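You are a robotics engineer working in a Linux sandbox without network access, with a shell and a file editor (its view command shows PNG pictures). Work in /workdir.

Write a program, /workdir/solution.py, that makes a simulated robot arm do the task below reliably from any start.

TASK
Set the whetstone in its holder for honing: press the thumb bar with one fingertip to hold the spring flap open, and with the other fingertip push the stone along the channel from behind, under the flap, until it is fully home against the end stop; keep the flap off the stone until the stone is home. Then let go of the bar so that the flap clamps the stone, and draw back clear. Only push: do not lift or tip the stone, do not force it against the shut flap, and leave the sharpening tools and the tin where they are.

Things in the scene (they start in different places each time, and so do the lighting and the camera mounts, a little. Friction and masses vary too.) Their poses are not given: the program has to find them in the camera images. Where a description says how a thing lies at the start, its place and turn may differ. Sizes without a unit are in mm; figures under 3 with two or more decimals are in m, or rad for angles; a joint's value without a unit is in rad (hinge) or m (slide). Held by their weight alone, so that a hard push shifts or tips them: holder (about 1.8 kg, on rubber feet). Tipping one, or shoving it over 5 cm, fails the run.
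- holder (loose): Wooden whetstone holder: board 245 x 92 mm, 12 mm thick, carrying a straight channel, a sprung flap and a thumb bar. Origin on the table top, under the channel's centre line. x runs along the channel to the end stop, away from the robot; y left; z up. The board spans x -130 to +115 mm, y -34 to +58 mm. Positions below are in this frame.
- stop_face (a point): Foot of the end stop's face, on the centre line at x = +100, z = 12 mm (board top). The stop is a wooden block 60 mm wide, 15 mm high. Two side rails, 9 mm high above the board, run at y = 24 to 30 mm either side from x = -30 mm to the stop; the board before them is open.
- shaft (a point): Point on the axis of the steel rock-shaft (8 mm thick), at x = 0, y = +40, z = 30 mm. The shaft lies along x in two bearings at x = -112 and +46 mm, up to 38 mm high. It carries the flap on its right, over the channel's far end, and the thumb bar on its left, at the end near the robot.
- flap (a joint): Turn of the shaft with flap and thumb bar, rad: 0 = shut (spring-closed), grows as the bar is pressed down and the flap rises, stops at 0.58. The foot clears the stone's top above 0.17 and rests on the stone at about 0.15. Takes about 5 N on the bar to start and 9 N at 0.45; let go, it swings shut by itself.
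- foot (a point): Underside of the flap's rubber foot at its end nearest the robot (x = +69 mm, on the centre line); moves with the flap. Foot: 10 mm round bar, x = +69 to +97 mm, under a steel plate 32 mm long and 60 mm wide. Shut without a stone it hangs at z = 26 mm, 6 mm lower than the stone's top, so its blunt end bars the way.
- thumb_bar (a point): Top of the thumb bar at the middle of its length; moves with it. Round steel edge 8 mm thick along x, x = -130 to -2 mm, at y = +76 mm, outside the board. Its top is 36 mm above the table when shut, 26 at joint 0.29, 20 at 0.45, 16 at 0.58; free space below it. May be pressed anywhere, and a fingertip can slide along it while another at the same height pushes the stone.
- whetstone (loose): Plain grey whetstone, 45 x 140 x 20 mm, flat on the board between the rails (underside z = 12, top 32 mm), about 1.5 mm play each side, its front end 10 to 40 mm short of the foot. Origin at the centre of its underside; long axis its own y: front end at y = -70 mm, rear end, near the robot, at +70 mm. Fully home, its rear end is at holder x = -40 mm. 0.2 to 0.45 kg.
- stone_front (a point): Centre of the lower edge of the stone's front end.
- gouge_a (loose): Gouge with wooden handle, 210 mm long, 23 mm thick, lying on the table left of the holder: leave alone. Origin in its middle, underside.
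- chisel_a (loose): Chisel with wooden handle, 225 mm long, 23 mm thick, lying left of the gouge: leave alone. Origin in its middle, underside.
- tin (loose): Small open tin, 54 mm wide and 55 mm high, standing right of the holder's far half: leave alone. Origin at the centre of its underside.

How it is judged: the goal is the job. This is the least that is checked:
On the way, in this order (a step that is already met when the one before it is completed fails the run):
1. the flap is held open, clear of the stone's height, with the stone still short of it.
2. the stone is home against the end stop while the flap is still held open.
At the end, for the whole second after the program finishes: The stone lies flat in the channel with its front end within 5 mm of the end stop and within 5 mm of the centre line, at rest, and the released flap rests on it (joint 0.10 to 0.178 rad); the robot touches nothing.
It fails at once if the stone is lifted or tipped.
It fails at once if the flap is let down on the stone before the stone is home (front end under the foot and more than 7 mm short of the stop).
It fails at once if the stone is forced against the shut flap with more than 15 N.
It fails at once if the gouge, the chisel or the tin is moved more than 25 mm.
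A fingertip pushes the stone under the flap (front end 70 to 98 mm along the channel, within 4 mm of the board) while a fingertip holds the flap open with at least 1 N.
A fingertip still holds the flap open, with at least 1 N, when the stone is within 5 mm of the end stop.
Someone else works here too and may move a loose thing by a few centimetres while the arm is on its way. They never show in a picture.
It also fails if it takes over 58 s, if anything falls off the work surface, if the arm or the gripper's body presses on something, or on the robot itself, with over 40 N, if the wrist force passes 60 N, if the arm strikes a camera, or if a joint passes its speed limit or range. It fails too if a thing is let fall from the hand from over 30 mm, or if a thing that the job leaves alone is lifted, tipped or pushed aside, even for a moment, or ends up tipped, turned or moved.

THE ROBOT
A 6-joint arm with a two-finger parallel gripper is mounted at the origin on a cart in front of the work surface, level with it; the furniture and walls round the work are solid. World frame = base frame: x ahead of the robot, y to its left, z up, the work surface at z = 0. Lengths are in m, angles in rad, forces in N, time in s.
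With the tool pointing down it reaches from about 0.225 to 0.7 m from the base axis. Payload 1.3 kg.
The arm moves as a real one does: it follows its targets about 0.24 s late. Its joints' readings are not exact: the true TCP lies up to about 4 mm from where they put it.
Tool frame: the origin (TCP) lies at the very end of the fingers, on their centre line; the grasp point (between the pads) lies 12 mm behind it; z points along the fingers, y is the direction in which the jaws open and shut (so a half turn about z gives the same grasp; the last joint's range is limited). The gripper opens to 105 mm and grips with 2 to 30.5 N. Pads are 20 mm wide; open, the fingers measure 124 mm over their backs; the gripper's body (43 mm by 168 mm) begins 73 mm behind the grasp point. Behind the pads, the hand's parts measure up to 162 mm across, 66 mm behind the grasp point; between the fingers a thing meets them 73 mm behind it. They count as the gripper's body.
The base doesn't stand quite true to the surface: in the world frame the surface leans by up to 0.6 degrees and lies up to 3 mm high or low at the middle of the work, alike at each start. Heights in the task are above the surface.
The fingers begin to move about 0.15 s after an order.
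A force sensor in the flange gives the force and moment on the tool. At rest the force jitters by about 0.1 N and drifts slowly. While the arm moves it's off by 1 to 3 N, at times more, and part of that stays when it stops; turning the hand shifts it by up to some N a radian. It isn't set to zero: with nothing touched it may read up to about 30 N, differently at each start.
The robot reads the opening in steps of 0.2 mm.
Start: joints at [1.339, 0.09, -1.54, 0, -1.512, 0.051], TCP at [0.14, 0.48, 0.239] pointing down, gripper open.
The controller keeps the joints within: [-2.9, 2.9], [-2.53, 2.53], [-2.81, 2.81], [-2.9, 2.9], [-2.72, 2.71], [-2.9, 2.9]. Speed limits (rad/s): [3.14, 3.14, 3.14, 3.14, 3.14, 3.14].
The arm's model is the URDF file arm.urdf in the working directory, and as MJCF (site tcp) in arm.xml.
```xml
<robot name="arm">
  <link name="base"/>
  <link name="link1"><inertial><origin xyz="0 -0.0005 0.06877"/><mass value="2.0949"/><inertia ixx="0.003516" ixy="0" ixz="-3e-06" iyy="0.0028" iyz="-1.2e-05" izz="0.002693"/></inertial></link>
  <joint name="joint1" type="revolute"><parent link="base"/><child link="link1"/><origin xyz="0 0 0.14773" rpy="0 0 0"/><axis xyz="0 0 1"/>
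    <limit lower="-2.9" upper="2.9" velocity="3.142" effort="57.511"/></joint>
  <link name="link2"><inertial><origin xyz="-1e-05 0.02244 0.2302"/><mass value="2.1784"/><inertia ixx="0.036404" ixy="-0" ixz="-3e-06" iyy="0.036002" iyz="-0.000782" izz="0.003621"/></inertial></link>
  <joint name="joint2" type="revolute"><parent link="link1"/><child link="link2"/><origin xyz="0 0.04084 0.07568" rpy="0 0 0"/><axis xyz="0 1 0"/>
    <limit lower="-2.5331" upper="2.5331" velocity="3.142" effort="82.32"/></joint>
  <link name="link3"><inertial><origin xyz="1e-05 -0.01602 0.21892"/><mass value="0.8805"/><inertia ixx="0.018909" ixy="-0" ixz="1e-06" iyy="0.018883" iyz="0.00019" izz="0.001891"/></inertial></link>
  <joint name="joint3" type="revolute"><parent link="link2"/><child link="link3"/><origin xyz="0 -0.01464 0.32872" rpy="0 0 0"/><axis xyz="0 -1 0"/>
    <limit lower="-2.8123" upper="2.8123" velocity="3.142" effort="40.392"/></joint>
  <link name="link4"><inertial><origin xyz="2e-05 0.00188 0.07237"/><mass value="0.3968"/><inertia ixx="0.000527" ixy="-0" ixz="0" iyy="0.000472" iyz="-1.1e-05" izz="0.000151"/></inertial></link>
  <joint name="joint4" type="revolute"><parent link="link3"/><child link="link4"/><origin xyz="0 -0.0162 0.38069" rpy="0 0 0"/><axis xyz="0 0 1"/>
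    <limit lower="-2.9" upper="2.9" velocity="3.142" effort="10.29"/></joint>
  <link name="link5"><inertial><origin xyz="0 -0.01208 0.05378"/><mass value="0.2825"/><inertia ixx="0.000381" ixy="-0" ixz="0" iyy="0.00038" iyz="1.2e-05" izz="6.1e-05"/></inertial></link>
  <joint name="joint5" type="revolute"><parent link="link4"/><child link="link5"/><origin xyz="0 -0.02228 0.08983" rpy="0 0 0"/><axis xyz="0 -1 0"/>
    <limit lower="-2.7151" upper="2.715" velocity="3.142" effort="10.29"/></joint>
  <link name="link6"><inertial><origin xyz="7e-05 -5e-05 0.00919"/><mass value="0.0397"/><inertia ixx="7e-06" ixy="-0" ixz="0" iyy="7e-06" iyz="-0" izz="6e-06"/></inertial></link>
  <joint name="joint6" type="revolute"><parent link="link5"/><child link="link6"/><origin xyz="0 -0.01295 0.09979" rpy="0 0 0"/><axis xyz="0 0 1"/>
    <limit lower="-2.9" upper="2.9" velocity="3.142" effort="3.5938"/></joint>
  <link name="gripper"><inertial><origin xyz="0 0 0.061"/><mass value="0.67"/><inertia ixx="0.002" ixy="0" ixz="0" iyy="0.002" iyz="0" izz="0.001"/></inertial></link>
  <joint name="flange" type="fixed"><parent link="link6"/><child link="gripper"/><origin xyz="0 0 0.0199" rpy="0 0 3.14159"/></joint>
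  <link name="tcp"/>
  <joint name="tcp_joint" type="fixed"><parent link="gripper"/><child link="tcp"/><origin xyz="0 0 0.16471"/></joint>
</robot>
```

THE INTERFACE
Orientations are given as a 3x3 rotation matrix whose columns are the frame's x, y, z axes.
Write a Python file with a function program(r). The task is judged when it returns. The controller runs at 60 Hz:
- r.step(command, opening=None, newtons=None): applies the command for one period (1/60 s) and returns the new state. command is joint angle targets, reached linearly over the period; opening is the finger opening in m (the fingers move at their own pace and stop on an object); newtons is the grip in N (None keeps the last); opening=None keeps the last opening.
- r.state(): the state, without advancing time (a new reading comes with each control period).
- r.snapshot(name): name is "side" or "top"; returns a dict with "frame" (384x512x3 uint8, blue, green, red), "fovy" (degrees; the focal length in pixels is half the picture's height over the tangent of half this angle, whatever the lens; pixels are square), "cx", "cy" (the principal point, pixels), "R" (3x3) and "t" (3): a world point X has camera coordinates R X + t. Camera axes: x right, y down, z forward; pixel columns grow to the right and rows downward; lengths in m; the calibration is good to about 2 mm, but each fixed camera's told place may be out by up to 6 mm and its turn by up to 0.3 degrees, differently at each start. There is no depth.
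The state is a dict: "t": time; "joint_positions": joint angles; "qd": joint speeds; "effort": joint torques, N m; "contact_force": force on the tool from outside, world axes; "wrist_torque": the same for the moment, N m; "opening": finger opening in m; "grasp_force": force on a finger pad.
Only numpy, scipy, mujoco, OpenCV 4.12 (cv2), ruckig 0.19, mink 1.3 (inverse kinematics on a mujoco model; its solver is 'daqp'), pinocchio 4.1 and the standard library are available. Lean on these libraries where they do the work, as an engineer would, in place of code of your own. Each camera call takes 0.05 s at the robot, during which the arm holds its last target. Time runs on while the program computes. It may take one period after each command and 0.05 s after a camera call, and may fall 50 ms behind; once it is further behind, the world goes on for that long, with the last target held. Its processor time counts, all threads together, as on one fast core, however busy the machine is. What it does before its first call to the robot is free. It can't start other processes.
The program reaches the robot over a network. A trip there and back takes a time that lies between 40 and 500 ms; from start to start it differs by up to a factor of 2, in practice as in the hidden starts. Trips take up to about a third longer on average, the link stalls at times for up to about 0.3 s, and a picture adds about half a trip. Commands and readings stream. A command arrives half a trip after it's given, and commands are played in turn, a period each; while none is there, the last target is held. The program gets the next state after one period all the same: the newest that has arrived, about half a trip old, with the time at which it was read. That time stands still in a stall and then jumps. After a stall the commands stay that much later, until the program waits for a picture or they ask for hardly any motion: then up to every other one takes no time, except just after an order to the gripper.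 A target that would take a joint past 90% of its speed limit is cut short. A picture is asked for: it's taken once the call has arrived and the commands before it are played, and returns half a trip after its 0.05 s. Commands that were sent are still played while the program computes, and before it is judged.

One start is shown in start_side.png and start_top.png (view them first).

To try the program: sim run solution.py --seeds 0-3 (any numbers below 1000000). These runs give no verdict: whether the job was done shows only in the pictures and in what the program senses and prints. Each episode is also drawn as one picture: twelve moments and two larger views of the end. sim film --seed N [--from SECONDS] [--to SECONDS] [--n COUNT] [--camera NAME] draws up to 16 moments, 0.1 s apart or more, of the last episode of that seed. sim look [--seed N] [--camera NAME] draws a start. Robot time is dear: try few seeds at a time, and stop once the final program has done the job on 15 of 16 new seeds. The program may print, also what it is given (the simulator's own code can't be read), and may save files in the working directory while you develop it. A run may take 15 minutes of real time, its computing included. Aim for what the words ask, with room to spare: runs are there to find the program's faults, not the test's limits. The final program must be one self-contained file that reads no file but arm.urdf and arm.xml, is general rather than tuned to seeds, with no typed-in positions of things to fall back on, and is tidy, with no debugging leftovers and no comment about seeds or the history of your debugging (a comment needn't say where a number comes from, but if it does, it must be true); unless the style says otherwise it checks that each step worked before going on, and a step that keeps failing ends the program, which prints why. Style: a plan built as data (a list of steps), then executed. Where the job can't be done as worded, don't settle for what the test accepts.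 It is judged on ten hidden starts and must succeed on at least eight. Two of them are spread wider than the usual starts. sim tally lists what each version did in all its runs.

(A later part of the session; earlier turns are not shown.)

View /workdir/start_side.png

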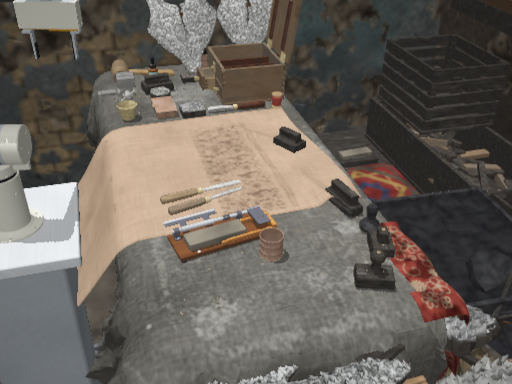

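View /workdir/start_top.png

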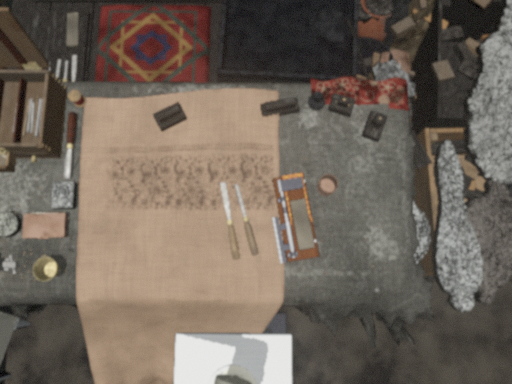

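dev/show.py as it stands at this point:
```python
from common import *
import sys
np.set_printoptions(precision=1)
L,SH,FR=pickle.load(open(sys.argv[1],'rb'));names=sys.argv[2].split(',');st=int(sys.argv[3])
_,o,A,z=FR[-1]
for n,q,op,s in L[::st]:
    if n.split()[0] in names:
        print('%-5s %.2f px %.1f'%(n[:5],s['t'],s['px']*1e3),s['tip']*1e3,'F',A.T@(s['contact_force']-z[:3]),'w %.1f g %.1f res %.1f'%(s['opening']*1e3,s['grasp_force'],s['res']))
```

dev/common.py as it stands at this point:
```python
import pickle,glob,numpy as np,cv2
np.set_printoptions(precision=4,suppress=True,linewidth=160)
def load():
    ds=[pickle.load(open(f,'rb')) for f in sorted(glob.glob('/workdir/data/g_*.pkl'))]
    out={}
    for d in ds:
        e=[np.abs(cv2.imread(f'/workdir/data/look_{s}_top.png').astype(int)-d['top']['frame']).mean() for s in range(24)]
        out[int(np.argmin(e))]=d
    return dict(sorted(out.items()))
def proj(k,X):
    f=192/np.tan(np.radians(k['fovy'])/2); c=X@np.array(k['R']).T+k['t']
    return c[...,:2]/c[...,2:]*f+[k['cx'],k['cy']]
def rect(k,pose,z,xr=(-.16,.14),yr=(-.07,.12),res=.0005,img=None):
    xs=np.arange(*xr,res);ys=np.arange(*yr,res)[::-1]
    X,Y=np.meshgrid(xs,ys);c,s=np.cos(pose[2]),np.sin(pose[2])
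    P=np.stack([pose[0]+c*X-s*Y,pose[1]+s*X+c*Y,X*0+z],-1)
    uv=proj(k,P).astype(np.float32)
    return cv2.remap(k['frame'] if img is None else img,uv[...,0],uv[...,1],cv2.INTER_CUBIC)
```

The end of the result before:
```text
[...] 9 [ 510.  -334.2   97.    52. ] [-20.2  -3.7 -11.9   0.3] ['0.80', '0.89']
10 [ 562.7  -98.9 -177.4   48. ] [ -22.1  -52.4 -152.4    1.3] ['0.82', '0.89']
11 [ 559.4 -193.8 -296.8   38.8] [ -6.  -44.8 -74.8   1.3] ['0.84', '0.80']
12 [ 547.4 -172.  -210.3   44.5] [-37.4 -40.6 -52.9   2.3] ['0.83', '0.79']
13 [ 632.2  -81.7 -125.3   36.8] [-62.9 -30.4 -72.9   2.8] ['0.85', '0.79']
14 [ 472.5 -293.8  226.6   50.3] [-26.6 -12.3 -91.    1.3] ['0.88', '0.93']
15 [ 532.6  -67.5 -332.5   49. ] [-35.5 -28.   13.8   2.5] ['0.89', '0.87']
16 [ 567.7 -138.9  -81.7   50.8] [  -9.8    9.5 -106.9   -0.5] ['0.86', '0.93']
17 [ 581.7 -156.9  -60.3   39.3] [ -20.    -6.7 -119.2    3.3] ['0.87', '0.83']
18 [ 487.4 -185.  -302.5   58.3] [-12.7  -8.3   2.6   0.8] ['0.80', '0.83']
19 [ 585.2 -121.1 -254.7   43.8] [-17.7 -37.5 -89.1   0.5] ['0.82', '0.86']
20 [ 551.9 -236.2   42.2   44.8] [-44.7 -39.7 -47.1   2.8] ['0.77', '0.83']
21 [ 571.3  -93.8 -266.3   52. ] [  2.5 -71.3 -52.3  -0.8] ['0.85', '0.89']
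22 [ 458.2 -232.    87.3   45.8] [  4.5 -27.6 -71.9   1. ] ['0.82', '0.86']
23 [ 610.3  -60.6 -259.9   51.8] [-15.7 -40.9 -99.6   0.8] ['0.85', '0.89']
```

```bash
cd /workdir; rm data/r_*; cat solution.py dev/tail.py > logged.py; sim run logged.py --seeds 1-4
```

```text
seed 1: ran (36.6 s, 4.07 s of it while the program computed)
  peaks (forces smoothed over 0.04 s; joint_speed as a share of its limit): {'wrist_N': 11.77, 'joint_speed': 0.41}
  printed:
      0.0 find the holde tip [-334.   614.4  239.5] F -6.7 shift [-2.4  7.8 -2.3] w 105.2 px 0.0 res 0.0 [571.6 -16.2 234.8  43.    0. ]
         look d [0.5 0.3 5.7] stone 42.5 flap 0.00
      4.9 go over the st tip [-39.4   5.1  55.5] F -6.2 shift [-2.4  7.8 -2.3] w 1.0 px 0.0 res 0.0 
      8.9 feel the heigh tip [-39.1   4.9  32. ] F 6.8 shift [-2.4  7.8  3.8] w 1.0 px 0.0 res 6.6 
         look d [ 1.   0.2 11.2] stone 40.2 flap 0.00
     13.5 straddle the b tip [-91.6 100.1  27.6] F 0.6 shift [-2.4  7.8  3.8] w 103.9 px 0.0 res 0.0 
     16.2 feel the bar   tip [-95.5  91.   27. ] F 0.2 shift [-0.9  2.3  3.8] w 70.4 px 0.0 res 1.1 
     20.4 press the bar  tip [-84.1  74.4  25.1] F 7.8 shift [-0.9  2.3  3.8] w 69.2 px -110.0 res 7.7 
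     20.4 check the hold tip [-84.1  74.4  25.1] F 7.8 shift [-0.9  2.3  3.8] w 69.2 px -110.0 res 7.7 
     28.4 push the stone tip [-84.4  72.9  22.7] F 9.3 shift [-0.9  2.3  3.8] w 72.7 px -47.4 res 8.6 
         look d [ 0.9 -0.7 10.4] stone 97.3 flap 0.34
     28.4 see that it is tip [-84.4  72.9  22.7] F 9.3 shift [-0.9  2.3  3.8] w 72.7 px -47.4 res 8.6 
     31.4 release the ba tip [-85.2  74.5  44.5] F -0.7 shift [-0.9  2.3  3.8] w 72.7 px -47.4 res 0.0 
     34.3 draw back      tip [-119.    74.8  150.3] F -0.2 shift [-0.9  2.3  3.8] w 72.7 px -47.4 res 0.0 
         look d [0.8 0.5 3.4] stone 100.5 flap 0.15
     34.3 inspect        tip [-119.    74.8  150.3] F -0.2 shift [-0.9  2.3  3.8] w 72.7 px -47.4 res 0.0 
    The stone is home and clamped.
    data/r_571_16.pkl
seed 2: ran (37.68 s, 3.42 s of it while the program computed)
  peaks (forces smoothed over 0.04 s; joint_speed as a share of its limit): {'wrist_N': 12.34, 'joint_speed': 0.41}
  printed:
      0.0 find the holde tip [-574.   699.9  234.6] F -22.3 shift [-0.6 -7.   2.6] w 105.2 px 0.0 res 0.0 [ 471.8 -315.7 -261.5   48.8    0. ]
         look d [-0.3 -2.  19. ] stone 48.5 flap 0.00
      6.0 go over the st tip [-33.7   5.   55.5] F -21.6 shift [-0.6 -7.   2.6] w 1.0 px 0.0 res 0.0 
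     11.6 feel the heigh tip [-33.2   4.8  32. ] F 7.9 shift [-0.6 -7.   4.5] w 1.0 px 0.0 res 8.0 
         look d [ 0.1 -0.3 18.8] stone 47.3 flap 0.00
     15.7 straddle the b tip [-85.8 100.1  27.6] F 0.5 shift [-0.6 -7.   4.5] w 103.9 px 0.0 res 0.0 
     18.4 feel the bar   tip [-89.9  91.3  27. ] F 0.2 shift [ -2.2 -13.6   4.5] w 68.4 px 0.0 res 0.9 
     22.4 press the bar  tip [-81.3  74.4  25.1] F 8.1 shift [ -2.2 -13.6   4.5] w 68.2 px -104.2 res 7.7 
     22.4 check the hold tip [-81.3  74.4  25.1] F 8.1 shift [ -2.2 -13.6   4.5] w 68.2 px -104.2 res 7.7 
     29.9 push the stone tip [-81.8  72.7  22.6] F 9.5 shift [ -2.2 -13.6   4.5] w 70.9 px -48.7 res 8.7 
         look d [-0.1 -1.3 10.3] stone 99.8 flap 0.34
     29.9 see that it is tip [-81.8  72.7  22.6] F 9.5 shift [ -2.2 -13.6   4.5] w 70.9 px -48.7 res 8.7 
     32.5 release the ba tip [-82.3  74.5  44.6] F -0.5 shift [ -2.2 -13.6   4.5] w 70.9 px -48.7 res 0.0 
     35.5 draw back      tip [-119.2   74.   150.3] F -0.2 shift [ -2.2 -13.6   4.5] w 70.9 px -48.7 res 0.0 
         look d [ 0.1 -0.  -2.6] stone 100.5 flap 0.15
     35.5 inspect        tip [-119.2   74.   150.3] F -0.2 shift [ -2.2 -13.6   4.5] w 70.9 px -48.7 res 0.0 
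    The stone is home and clamped.
    data/r_471_315.pkl
seed 3: ran (38.87 s, 3.43 s of it while the program computed)
  peaks (forces smoothed over 0.04 s; joint_speed as a share of its limit): {'wrist_N': 12.78, 'joint_speed': 0.41}
  printed:
      0.0 find the holde tip [-378.7  808.6  236.2] F 0.6 shift [-0.8 -2.9  1. ] w 105.2 px 0.0 res 0.0 [ 506.9 -288.5   28.5   38.5    0. ]
         look d [ 0.2 -0.9 12.6] stone 38.0 flap 0.00
      5.8 go over the st tip [-43.9   5.   55.5] F 0.8 shift [-0.8 -2.9  1. ] w 1.0 px 0.0 res 0.0 
     10.7 feel the heigh tip [-43.6   4.7  32. ] F 8.0 shift [-0.8 -2.9  4.3] w 1.0 px 0.0 res 7.7 
         look d [-0.2 -0.3  8.3] stone 36.8 flap 0.00
     15.2 straddle the b tip [-96.  100.1  27.2] F 0.6 shift [-0.8 -2.9  4.3] w 103.9 px 0.0 res 0.0 
     17.9 feel the bar   tip [-97.7  91.1  26.9] F 1.0 shift [-0.9 -0.1  4.3] w 89.3 px 0.0 res 0.5 
     22.2 press the bar  tip [-86.6  74.   25.1] F 8.1 shift [-0.9 -0.1  4.3] w 69.9 px -114.5 res 7.5 
     22.2 check the hold tip [-86.6  74.   25.1] F 8.1 shift [-0.9 -0.1  4.3] w 69.9 px -114.5 res 7.5 
     30.8 push the stone tip [-87.4  72.9  22.7] F 10.2 shift [-0.9 -0.1  4.3] w 74.2 px -46.1 res 8.5 
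         look d [ 0.9 -0.4 12.4] stone 98.5 flap 0.34
     30.8 see that it is tip [-87.4  72.9  22.7] F 10.2 shift [-0.9 -0.1  4.3] w 74.2 px -46.1 res 8.5 
     33.4 release the ba tip [-87.5  74.4  44.5] F -0.4 shift [-0.9 -0.1  4.3] w 74.2 px -46.1 res 0.0 
     36.3 draw back      tip [-118.8   75.5  150.3] F 0.3 shift [-0.9 -0.1  4.3] w 74.2 px -46.1 res 0.0 
         look d [-0.1 -0.1  9.4] stone 102.0 flap 0.15
     36.3 inspect        tip [-118.8   75.5  150.3] F 0.3 shift [-0.9 -0.1  4.3] w 74.2 px -46.1 res 0.0 
    The stone is home and clamped.
    data/r_506_288.pkl
seed 4: ran (40.67 s, 4.17 s of it while the program computed)
  peaks (forces smoothed over 0.04 s; joint_speed as a share of its limit): {'wrist_N': 12.57, 'joint_speed': 0.4}
  printed:
      0.0 find the holde tip [-659.3  545.5  237.9] F -5.5 shift [-1.4  1.9 -0.7] w 105.2 px 0.0 res 0.0 [ 587.6 -199.6 -275.3   49.     0. ]
         look d [ 0.  -0.7 15. ] stone 48.8 flap 0.00
      6.5 go over the st tip [-33.4   5.1  55.5] F -5.0 shift [-1.4  1.9 -0.7] w 1.0 px 0.0 res 0.0 
     11.3 feel the heigh tip [-33.1   5.   32. ] F 7.6 shift [-1.4  1.9  3.8] w 1.0 px 0.0 res 7.5 
         look d [ 0.  -0.3 16.5] stone 48.3 flap 0.00
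     15.7 straddle the b tip [-85.6 100.1  27.5] F 0.2 shift [-1.4  1.9  3.8] w 103.9 px 0.0 res 0.0 
     18.5 feel the bar   tip [-88.3  91.   26.9] F -0.4 shift [-1.5  1.7  3.8] w 81.3 px 0.0 res 0.9 
     22.9 press the bar  tip [-81.1  74.7  25.5] F 7.9 shift [-1.5  1.7  3.8] w 68.2 px -104.0 res 7.6 
     22.9 check the hold tip [-81.1  74.7  25.5] F 7.9 shift [-1.5  1.7  3.8] w 68.2 px -104.0 res 7.6 
     32.0 push the stone tip [-81.6  73.7  22. ] F 8.6 shift [-1.5  1.7  3.8] w 73.9 px -41.8 res 8.0 
         look d [ 0.2 -0.6 15.5] stone 99.5 flap 0.34
     32.0 see that it is tip [-81.6  73.7  22. ] F 8.6 shift [-1.5  1.7  3.8] w 73.9 px -41.8 res 8.0 
     35.1 release the ba tip [-82.1  74.   44.6] F -0.5 shift [-1.5  1.7  3.8] w 73.7 px -41.8 res 0.0 
     38.2 draw back      tip [-118.9   75.2  150.3] F 0.2 shift [-1.5  1.7  3.8] w 73.7 px -41.8 res 0.0 
         look d [0.2 0.1 1.1] stone 100.8 flap 0.15
     38.2 inspect        tip [-118.9   75.2  150.3] F 0.2 shift [-1.5  1.7  3.8] w 73.7 px -41.8 res 0.0 
    The stone is home and clamped.
    data/r_587_199.pkl
seed 1 drawn, picture: /workdir/pics/film_18_1.png
seed 2 drawn, picture: /workdir/pics/film_18_2.png
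seed 3 drawn, picture: /workdir/pics/film_18_3.png
seed 4 drawn, picture: /workdir/pics/film_18_4.png
4 run
```

View /workdir/pics/film_18_4.png

```bash
cd /workdir/dev; python3 show.py ../data/r_587_199.pkl push,release 9|tail -52;  python3 show.py ../data/r_471_315.pkl feel 12 | head -30; python3 - <<'E'
from common import *
ims=[]
for f in sorted(glob.glob('../data/r_*')):
  L,SH,FR=pickle.load(open(f,'rb'))
  S=[s for s in SH if s[1]=='side'];c=proj(S[0][2],FR[0][1]).astype(int)
  ims.append(cv2.hconcat([cv2.resize(s[2]['frame'][c[1]-50:c[1]+25,c[0]-65:c[0]+65],None,fx=4,fy=4,interpolation=cv2.INTER_CUBIC) for s in (S[0],S[-2],S[-1])]))
cv2.imwrite('/tmp/z.png',cv2.vconcat(ims))
E
```

View /tmp/z.png

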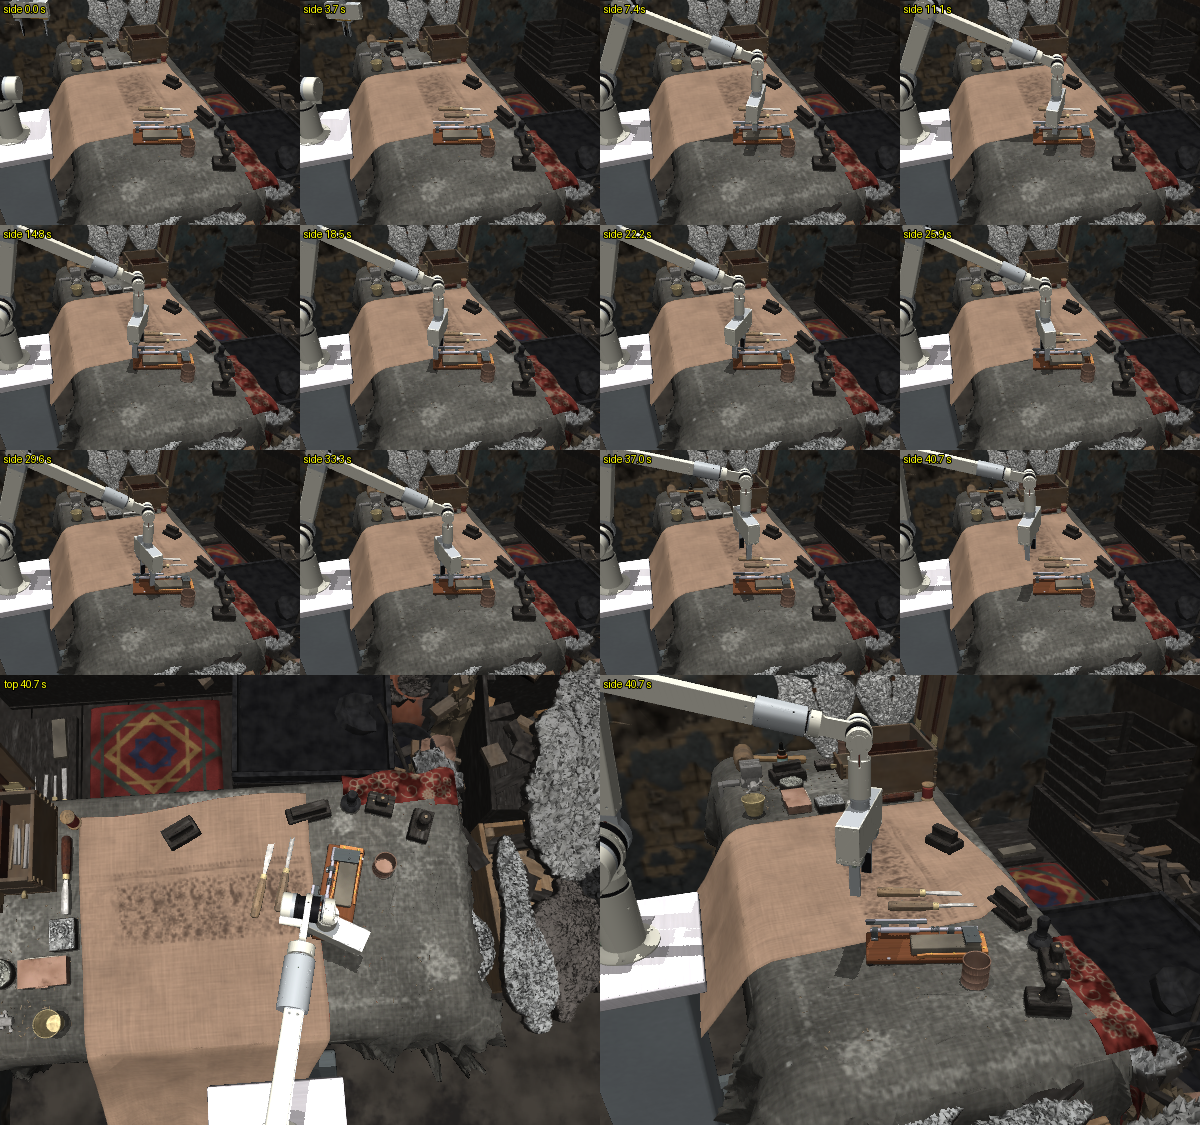

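```text
push  26.22 px -47.3 [-80.9  74.6  24.5] F [-19.6  -0.2   7.5] w 70.7 g 4.7 res 9.3
push  26.34 px -46.7 [-80.9  74.6  24.5] F [-19.6   0.1   7.5] w 71.2 g 4.7 res 9.3
push  26.51 px -46.1 [-80.9  74.5  24.5] F [-19.8   0.2   7.7] w 71.2 g 4.6 res 9.3
push  26.69 px -45.5 [-80.9  74.5  24.4] F [-19.4  -0.    7.9] w 71.4 g 4.6 res 9.3
push  26.84 px -44.9 [-80.9  74.5  24.4] F [-19.7  -0.2   7.8] w 71.7 g 4.6 res 9.3
push  26.98 px -44.3 [-81.   74.5  24.4] F [-19.5  -0.1   7.7] w 71.9 g 4.6 res 9.3
push  27.14 px -43.7 [-81.   74.5  24.4] F [-19.9   0.2   8. ] w 72.2 g 4.6 res 9.3
push  27.30 px -43.1 [-81.   74.5  24.4] F [-19.4  -0.2   7.9] w 72.4 g 4.6 res 9.3
push  27.45 px -42.5 [-81.   74.5  24.4] F [-19.3  -0.7   8. ] w 72.7 g 4.6 res 9.3
push  27.59 px -41.9 [-81.   74.5  24.4] F [-19.4  -0.5   8. ] w 72.9 g 4.6 res 9.2
push  27.73 px -41.3 [-81.   74.5  24.4] F [-19.4  -0.5   7.8] w 73.2 g 4.6 res 9.2
push  27.89 px -40.7 [-81.   74.5  24.4] F [-19.6  -0.4   7.9] w 73.4 g 4.6 res 9.2
push  28.03 px -40.1 [-81.   74.5  24.4] F [-19.6  -0.9   7.7] w 73.7 g 4.6 res 9.2
push  28.19 px -39.5 [-81.   74.5  24.4] F [-19.4  -0.7   7.5] w 73.9 g 4.6 res 9.2
push  28.32 px -38.9 [-81.   74.4  24.4] F [-19.2  -1.2   7.4] w 74.2 g 4.6 res 9.2
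push  28.49 px -38.3 [-81.   74.4  24.4] F [-19.3  -0.9   7.8] w 74.4 g 4.6 res 9.2
push  28.62 px -37.7 [-81.   74.4  24.4] F [-19.7  -1.1   7.7] w 74.6 g 4.6 res 9.2
push  28.80 px -37.1 [-81.   74.5  24.4] F [-19.5  -0.8   7.4] w 75.1 g 4.6 res 9.2
push  28.95 px -36.5 [-81.   74.5  24.4] F [-19.6  -1.1   8. ] w 75.4 g 4.6 res 9.2
push  29.07 px -35.9 [-81.   74.5  24.4] F [-19.4  -0.5   7.4] w 75.6 g 4.6 res 9.1
push  29.24 px -35.3 [-81.   74.4  24.4] F [-19.2  -1.    7.4] w 75.9 g 4.6 res 9.2
push  29.36 px -34.7 [-81.   74.5  24.4] F [-19.5  -0.6   7.4] w 76.1 g 4.6 res 9.1
push  29.52 px -34.1 [-81.   74.4  24.4] F [-19.7  -1.3   7.2] w 76.4 g 4.6 res 9.1
push  29.68 px -33.5 [-81.   74.4  24.4] F [-19.7  -1.2   7.4] w 76.6 g 4.6 res 9.1
push  29.85 px -32.9 [-81.   74.5  24.4] F [-19.5  -1.    7.4] w 77.1 g 4.6 res 9.1
push  29.99 px -32.3 [-81.   74.4  24.4] F [-19.3  -1.3   7.5] w 77.4 g 4.6 res 9.1
push  30.15 px -31.7 [-81.   74.4  24.4] F [-19.6  -0.9   7.6] w 77.6 g 4.6 res 9.1
push  30.24 px -31.1 [-81.   74.4  24.4] F [-19.   -0.7   7.4] w 77.9 g 4.6 res 9.2
push  30.44 px -30.5 [-81.   74.5  24.4] F [-19.2  -1.1   7.4] w 78.4 g 4.9 res 9.2
push  30.57 px -29.9 [-81.1  74.4  24.4] F [-20.   -0.6   8.1] w 78.4 g 6.5 res 11.8
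push  30.73 px -30.0 [-81.3  74.5  24.4] F [-21.3   0.1   9. ] w 78.9 g 8.2 res 16.0
push  30.88 px -32.0 [-81.7  74.5  24.4] F [-22.8   0.2   9.9] w 79.1 g 9.6 res 18.9
push  31.05 px -35.5 [-82.1  74.5  24.4] F [-23.8  -0.   10.8] w 79.4 g 10.9 res 21.4
push  31.20 px -39.2 [-82.2  74.4  24.4] F [-24.2  -0.1  11. ] w 79.4 g 10.5 res 21.4
push  31.34 px -41.5 [-81.9  74.3  24.3] F [-24.4   1.5  10. ] w 78.6 g 5.0 res 13.7
push  31.49 px -41.8 [-81.9  74.1  23.2] F [-22.2   2.6   8. ] w 77.1 g 3.9 res 7.8
push  31.65 px -41.8 [-81.8  73.7  21.9] F [-22.    1.9   9.2] w 75.1 g 4.1 res 8.3
push  31.75 px -41.8 [-81.7  73.7  21.9] F [-21.1   1.6   8.3] w 74.4 g 4.1 res 8.1
push  31.95 px -41.8 [-81.6  73.7  22. ] F [-20.8   0.8   8.8] w 73.9 g 4.0 res 8.0
relea 33.21 px -41.8 [-81.6  73.7  22. ] F [-21.3   0.4   8.4] w 73.9 g 4.1 res 8.2
relea 33.37 px -41.8 [-81.6  73.7  22. ] F [-20.9   0.1   8.6] w 73.9 g 4.1 res 8.2
relea 33.52 px -41.8 [-81.6  73.7  22. ] F [-20.7   0.1   8.6] w 73.9 g 4.1 res 8.2
relea 33.67 px -41.8 [-81.5  73.8  22.7] F [-21.2   2.    7.4] w 73.9 g 3.8 res 7.7
relea 33.80 px -41.8 [-81.6  73.9  24. ] F [-19.8   3.7   6.9] w 73.9 g 3.5 res 7.1
relea 33.84 px -41.8 [-81.6  74.1  24.8] F [-18.7   4.1   6.3] w 73.9 g 3.4 res 6.9
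relea 34.12 px -41.8 [-81.7  74.4  29.2] F [-16.8   4.4   5.6] w 73.9 g 3.1 res 6.1
relea 34.27 px -41.8 [-81.7  74.4  30.5] F [-16.3   3.    4. ] w 73.9 g 2.3 res 5.7
relea 34.41 px -41.8 [-83.3  73.7  30.9] F [-19.   -0.9  -1. ] w 73.7 g 0.0 res 0.8
relea 34.55 px -41.8 [-84.1  73.7  33.4] F [-18.4  -0.6  -0.4] w 73.7 g 0.0 res 0.0
relea 34.73 px -41.8 [-83.8  73.7  38.2] F [-18.7  -0.6  -0.5] w 73.7 g 0.0 res 0.0
relea 34.84 px -41.8 [-82.7  73.7  42. ] F [-19.   -0.5  -0.7] w 73.7 g 0.0 res 0.0
relea 35.00 px -41.8 [-82.2  73.7  44. ] F [-18.2  -0.5  -0.6] w 73.7 g 0.0 res 0.0
feel  7.05 px 0.0 [-33.9   5.1  55. ] F [-2.5 -7.9  0.3] w 1.0 g 0.0 res 0.0
feel  7.27 px 0.0 [-33.9   5.1  55. ] F [-2.5 -7.4  0.5] w 1.0 g 0.0 res 0.0
feel  7.46 px 0.0 [-33.8   5.   53. ] F [-2.6 -7.2  0.3] w 1.0 g 0.0 res 0.0
feel  7.66 px 0.0 [-34.    5.1  47. ] F [-2.2 -7.4  0.2] w 1.0 g 0.0 res 0.0
feel  7.85 px 0.0 [-34.1   5.1  43.2] F [-2.8 -7.5  0. ] w 1.0 g 0.0 res 0.0
feel  8.06 px 0.0 [-33.9   5.   42.3] F [-2.6 -7.6  0.4] w 1.0 g 0.0 res 0.0
feel  8.22 px 0.0 [-33.9   5.   42.1] F [-2.7 -7.7  0.2] w 1.0 g 0.0 res 0.0
feel  8.44 px 0.0 [-33.9   5.   41.7] F [-2.2 -7.7  0.2] w 1.0 g 0.0 res 0.0
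feel  8.64 px 0.0 [-33.9   5.1  40.9] F [-2.3 -8.1  0.2] w 1.0 g 0.0 res 0.0
feel  8.82 px 0.0 [-33.9   5.   40.3] F [-2.2 -7.7  0.1] w 1.0 g 0.0 res 0.0
feel  9.03 px 0.0 [-33.9   5.   39.5] F [-2.7 -7.7  0.1] w 1.0 g 0.0 res 0.0
feel  9.26 px 0.0 [-33.9   5.1  38.6] F [-2.5 -7.3  0.1] w 1.0 g 0.0 res 0.0
feel  9.46 px 0.0 [-33.9   5.   37.8] F [-2.6 -7.3  0.7] w 1.0 g 0.0 res 0.0
feel  9.62 px 0.0 [-33.9   5.   37.1] F [-2.7 -7.6  0.2] w 1.0 g 0.0 res 0.0
feel  9.86 px 0.0 [-33.9   5.1  36.2] F [-2.5 -7.5  0.2] w 1.0 g 0.0 res 0.0
feel  10.06 px 0.0 [-33.9   5.   35.6] F [-2.5 -7.6  0.4] w 1.0 g 0.0 res 0.0
feel  10.26 px 0.0 [-33.9   5.   34.9] F [-2.6 -7.8  0.2] w 1.0 g 0.0 res 0.0
feel  10.45 px 0.0 [-33.9   5.1  34.1] F [-2.7 -7.5  0. ] w 1.0 g 0.0 res 0.0
feel  10.65 px 0.0 [-33.9   5.   33.9] F [-4.8 -6.7  3.8] w 1.0 g 1.8 res 2.8
feel  10.86 px 0.0 [-33.4   4.9  33.9] F [-5.8 -6.4  7.2] w 1.0 g 3.4 res 6.3
feel  11.03 px 0.0 [-33.2   4.8  33.8] F [-5.8 -6.4  8.3] w 1.0 g 4.0 res 8.0
feel  11.25 px 0.0 [-33.2   4.8  33.9] F [-6.  -6.3  7.7] w 1.0 g 4.0 res 8.0
feel  11.43 px 0.0 [-33.2   4.8  33.8] F [-6.  -6.2  8.1] w 1.0 g 4.0 res 8.0
feel  15.72 px 0.0 [-85.8 100.1  27.6] F [-2.8 -7.7  0.4] w 103.9 g 0.0 res 0.0
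feel  15.91 px 0.0 [-85.7 100.1  27.2] F [-2.7 -7.2  0.4] w 103.9 g 0.0 res 0.0
feel  16.12 px 0.0 [-85.8 100.   27.1] F [-2.7 -7.5  0.7] w 103.7 g 0.0 res 0.0
feel  16.32 px 0.0 [-86.6  97.1  27. ] F [-2.5 -7.2  0.5] w 97.7 g 0.0 res 0.0
feel  16.52 px 0.0 [-87.6  93.4  27. ] F [-2.7 -7.3  0.4] w 90.0 g 0.0 res 0.0
feel  16.73 px 0.0 [-88.7  89.4  27. ] F [-2.5 -7.4  0.4] w 81.6 g 0.0 res 0.0
feel  16.79 px 0.0 [-88.9  88.3  27. ] F [-2.5 -7.4  0.3] w 79.4 g 0.0 res 0.0
```

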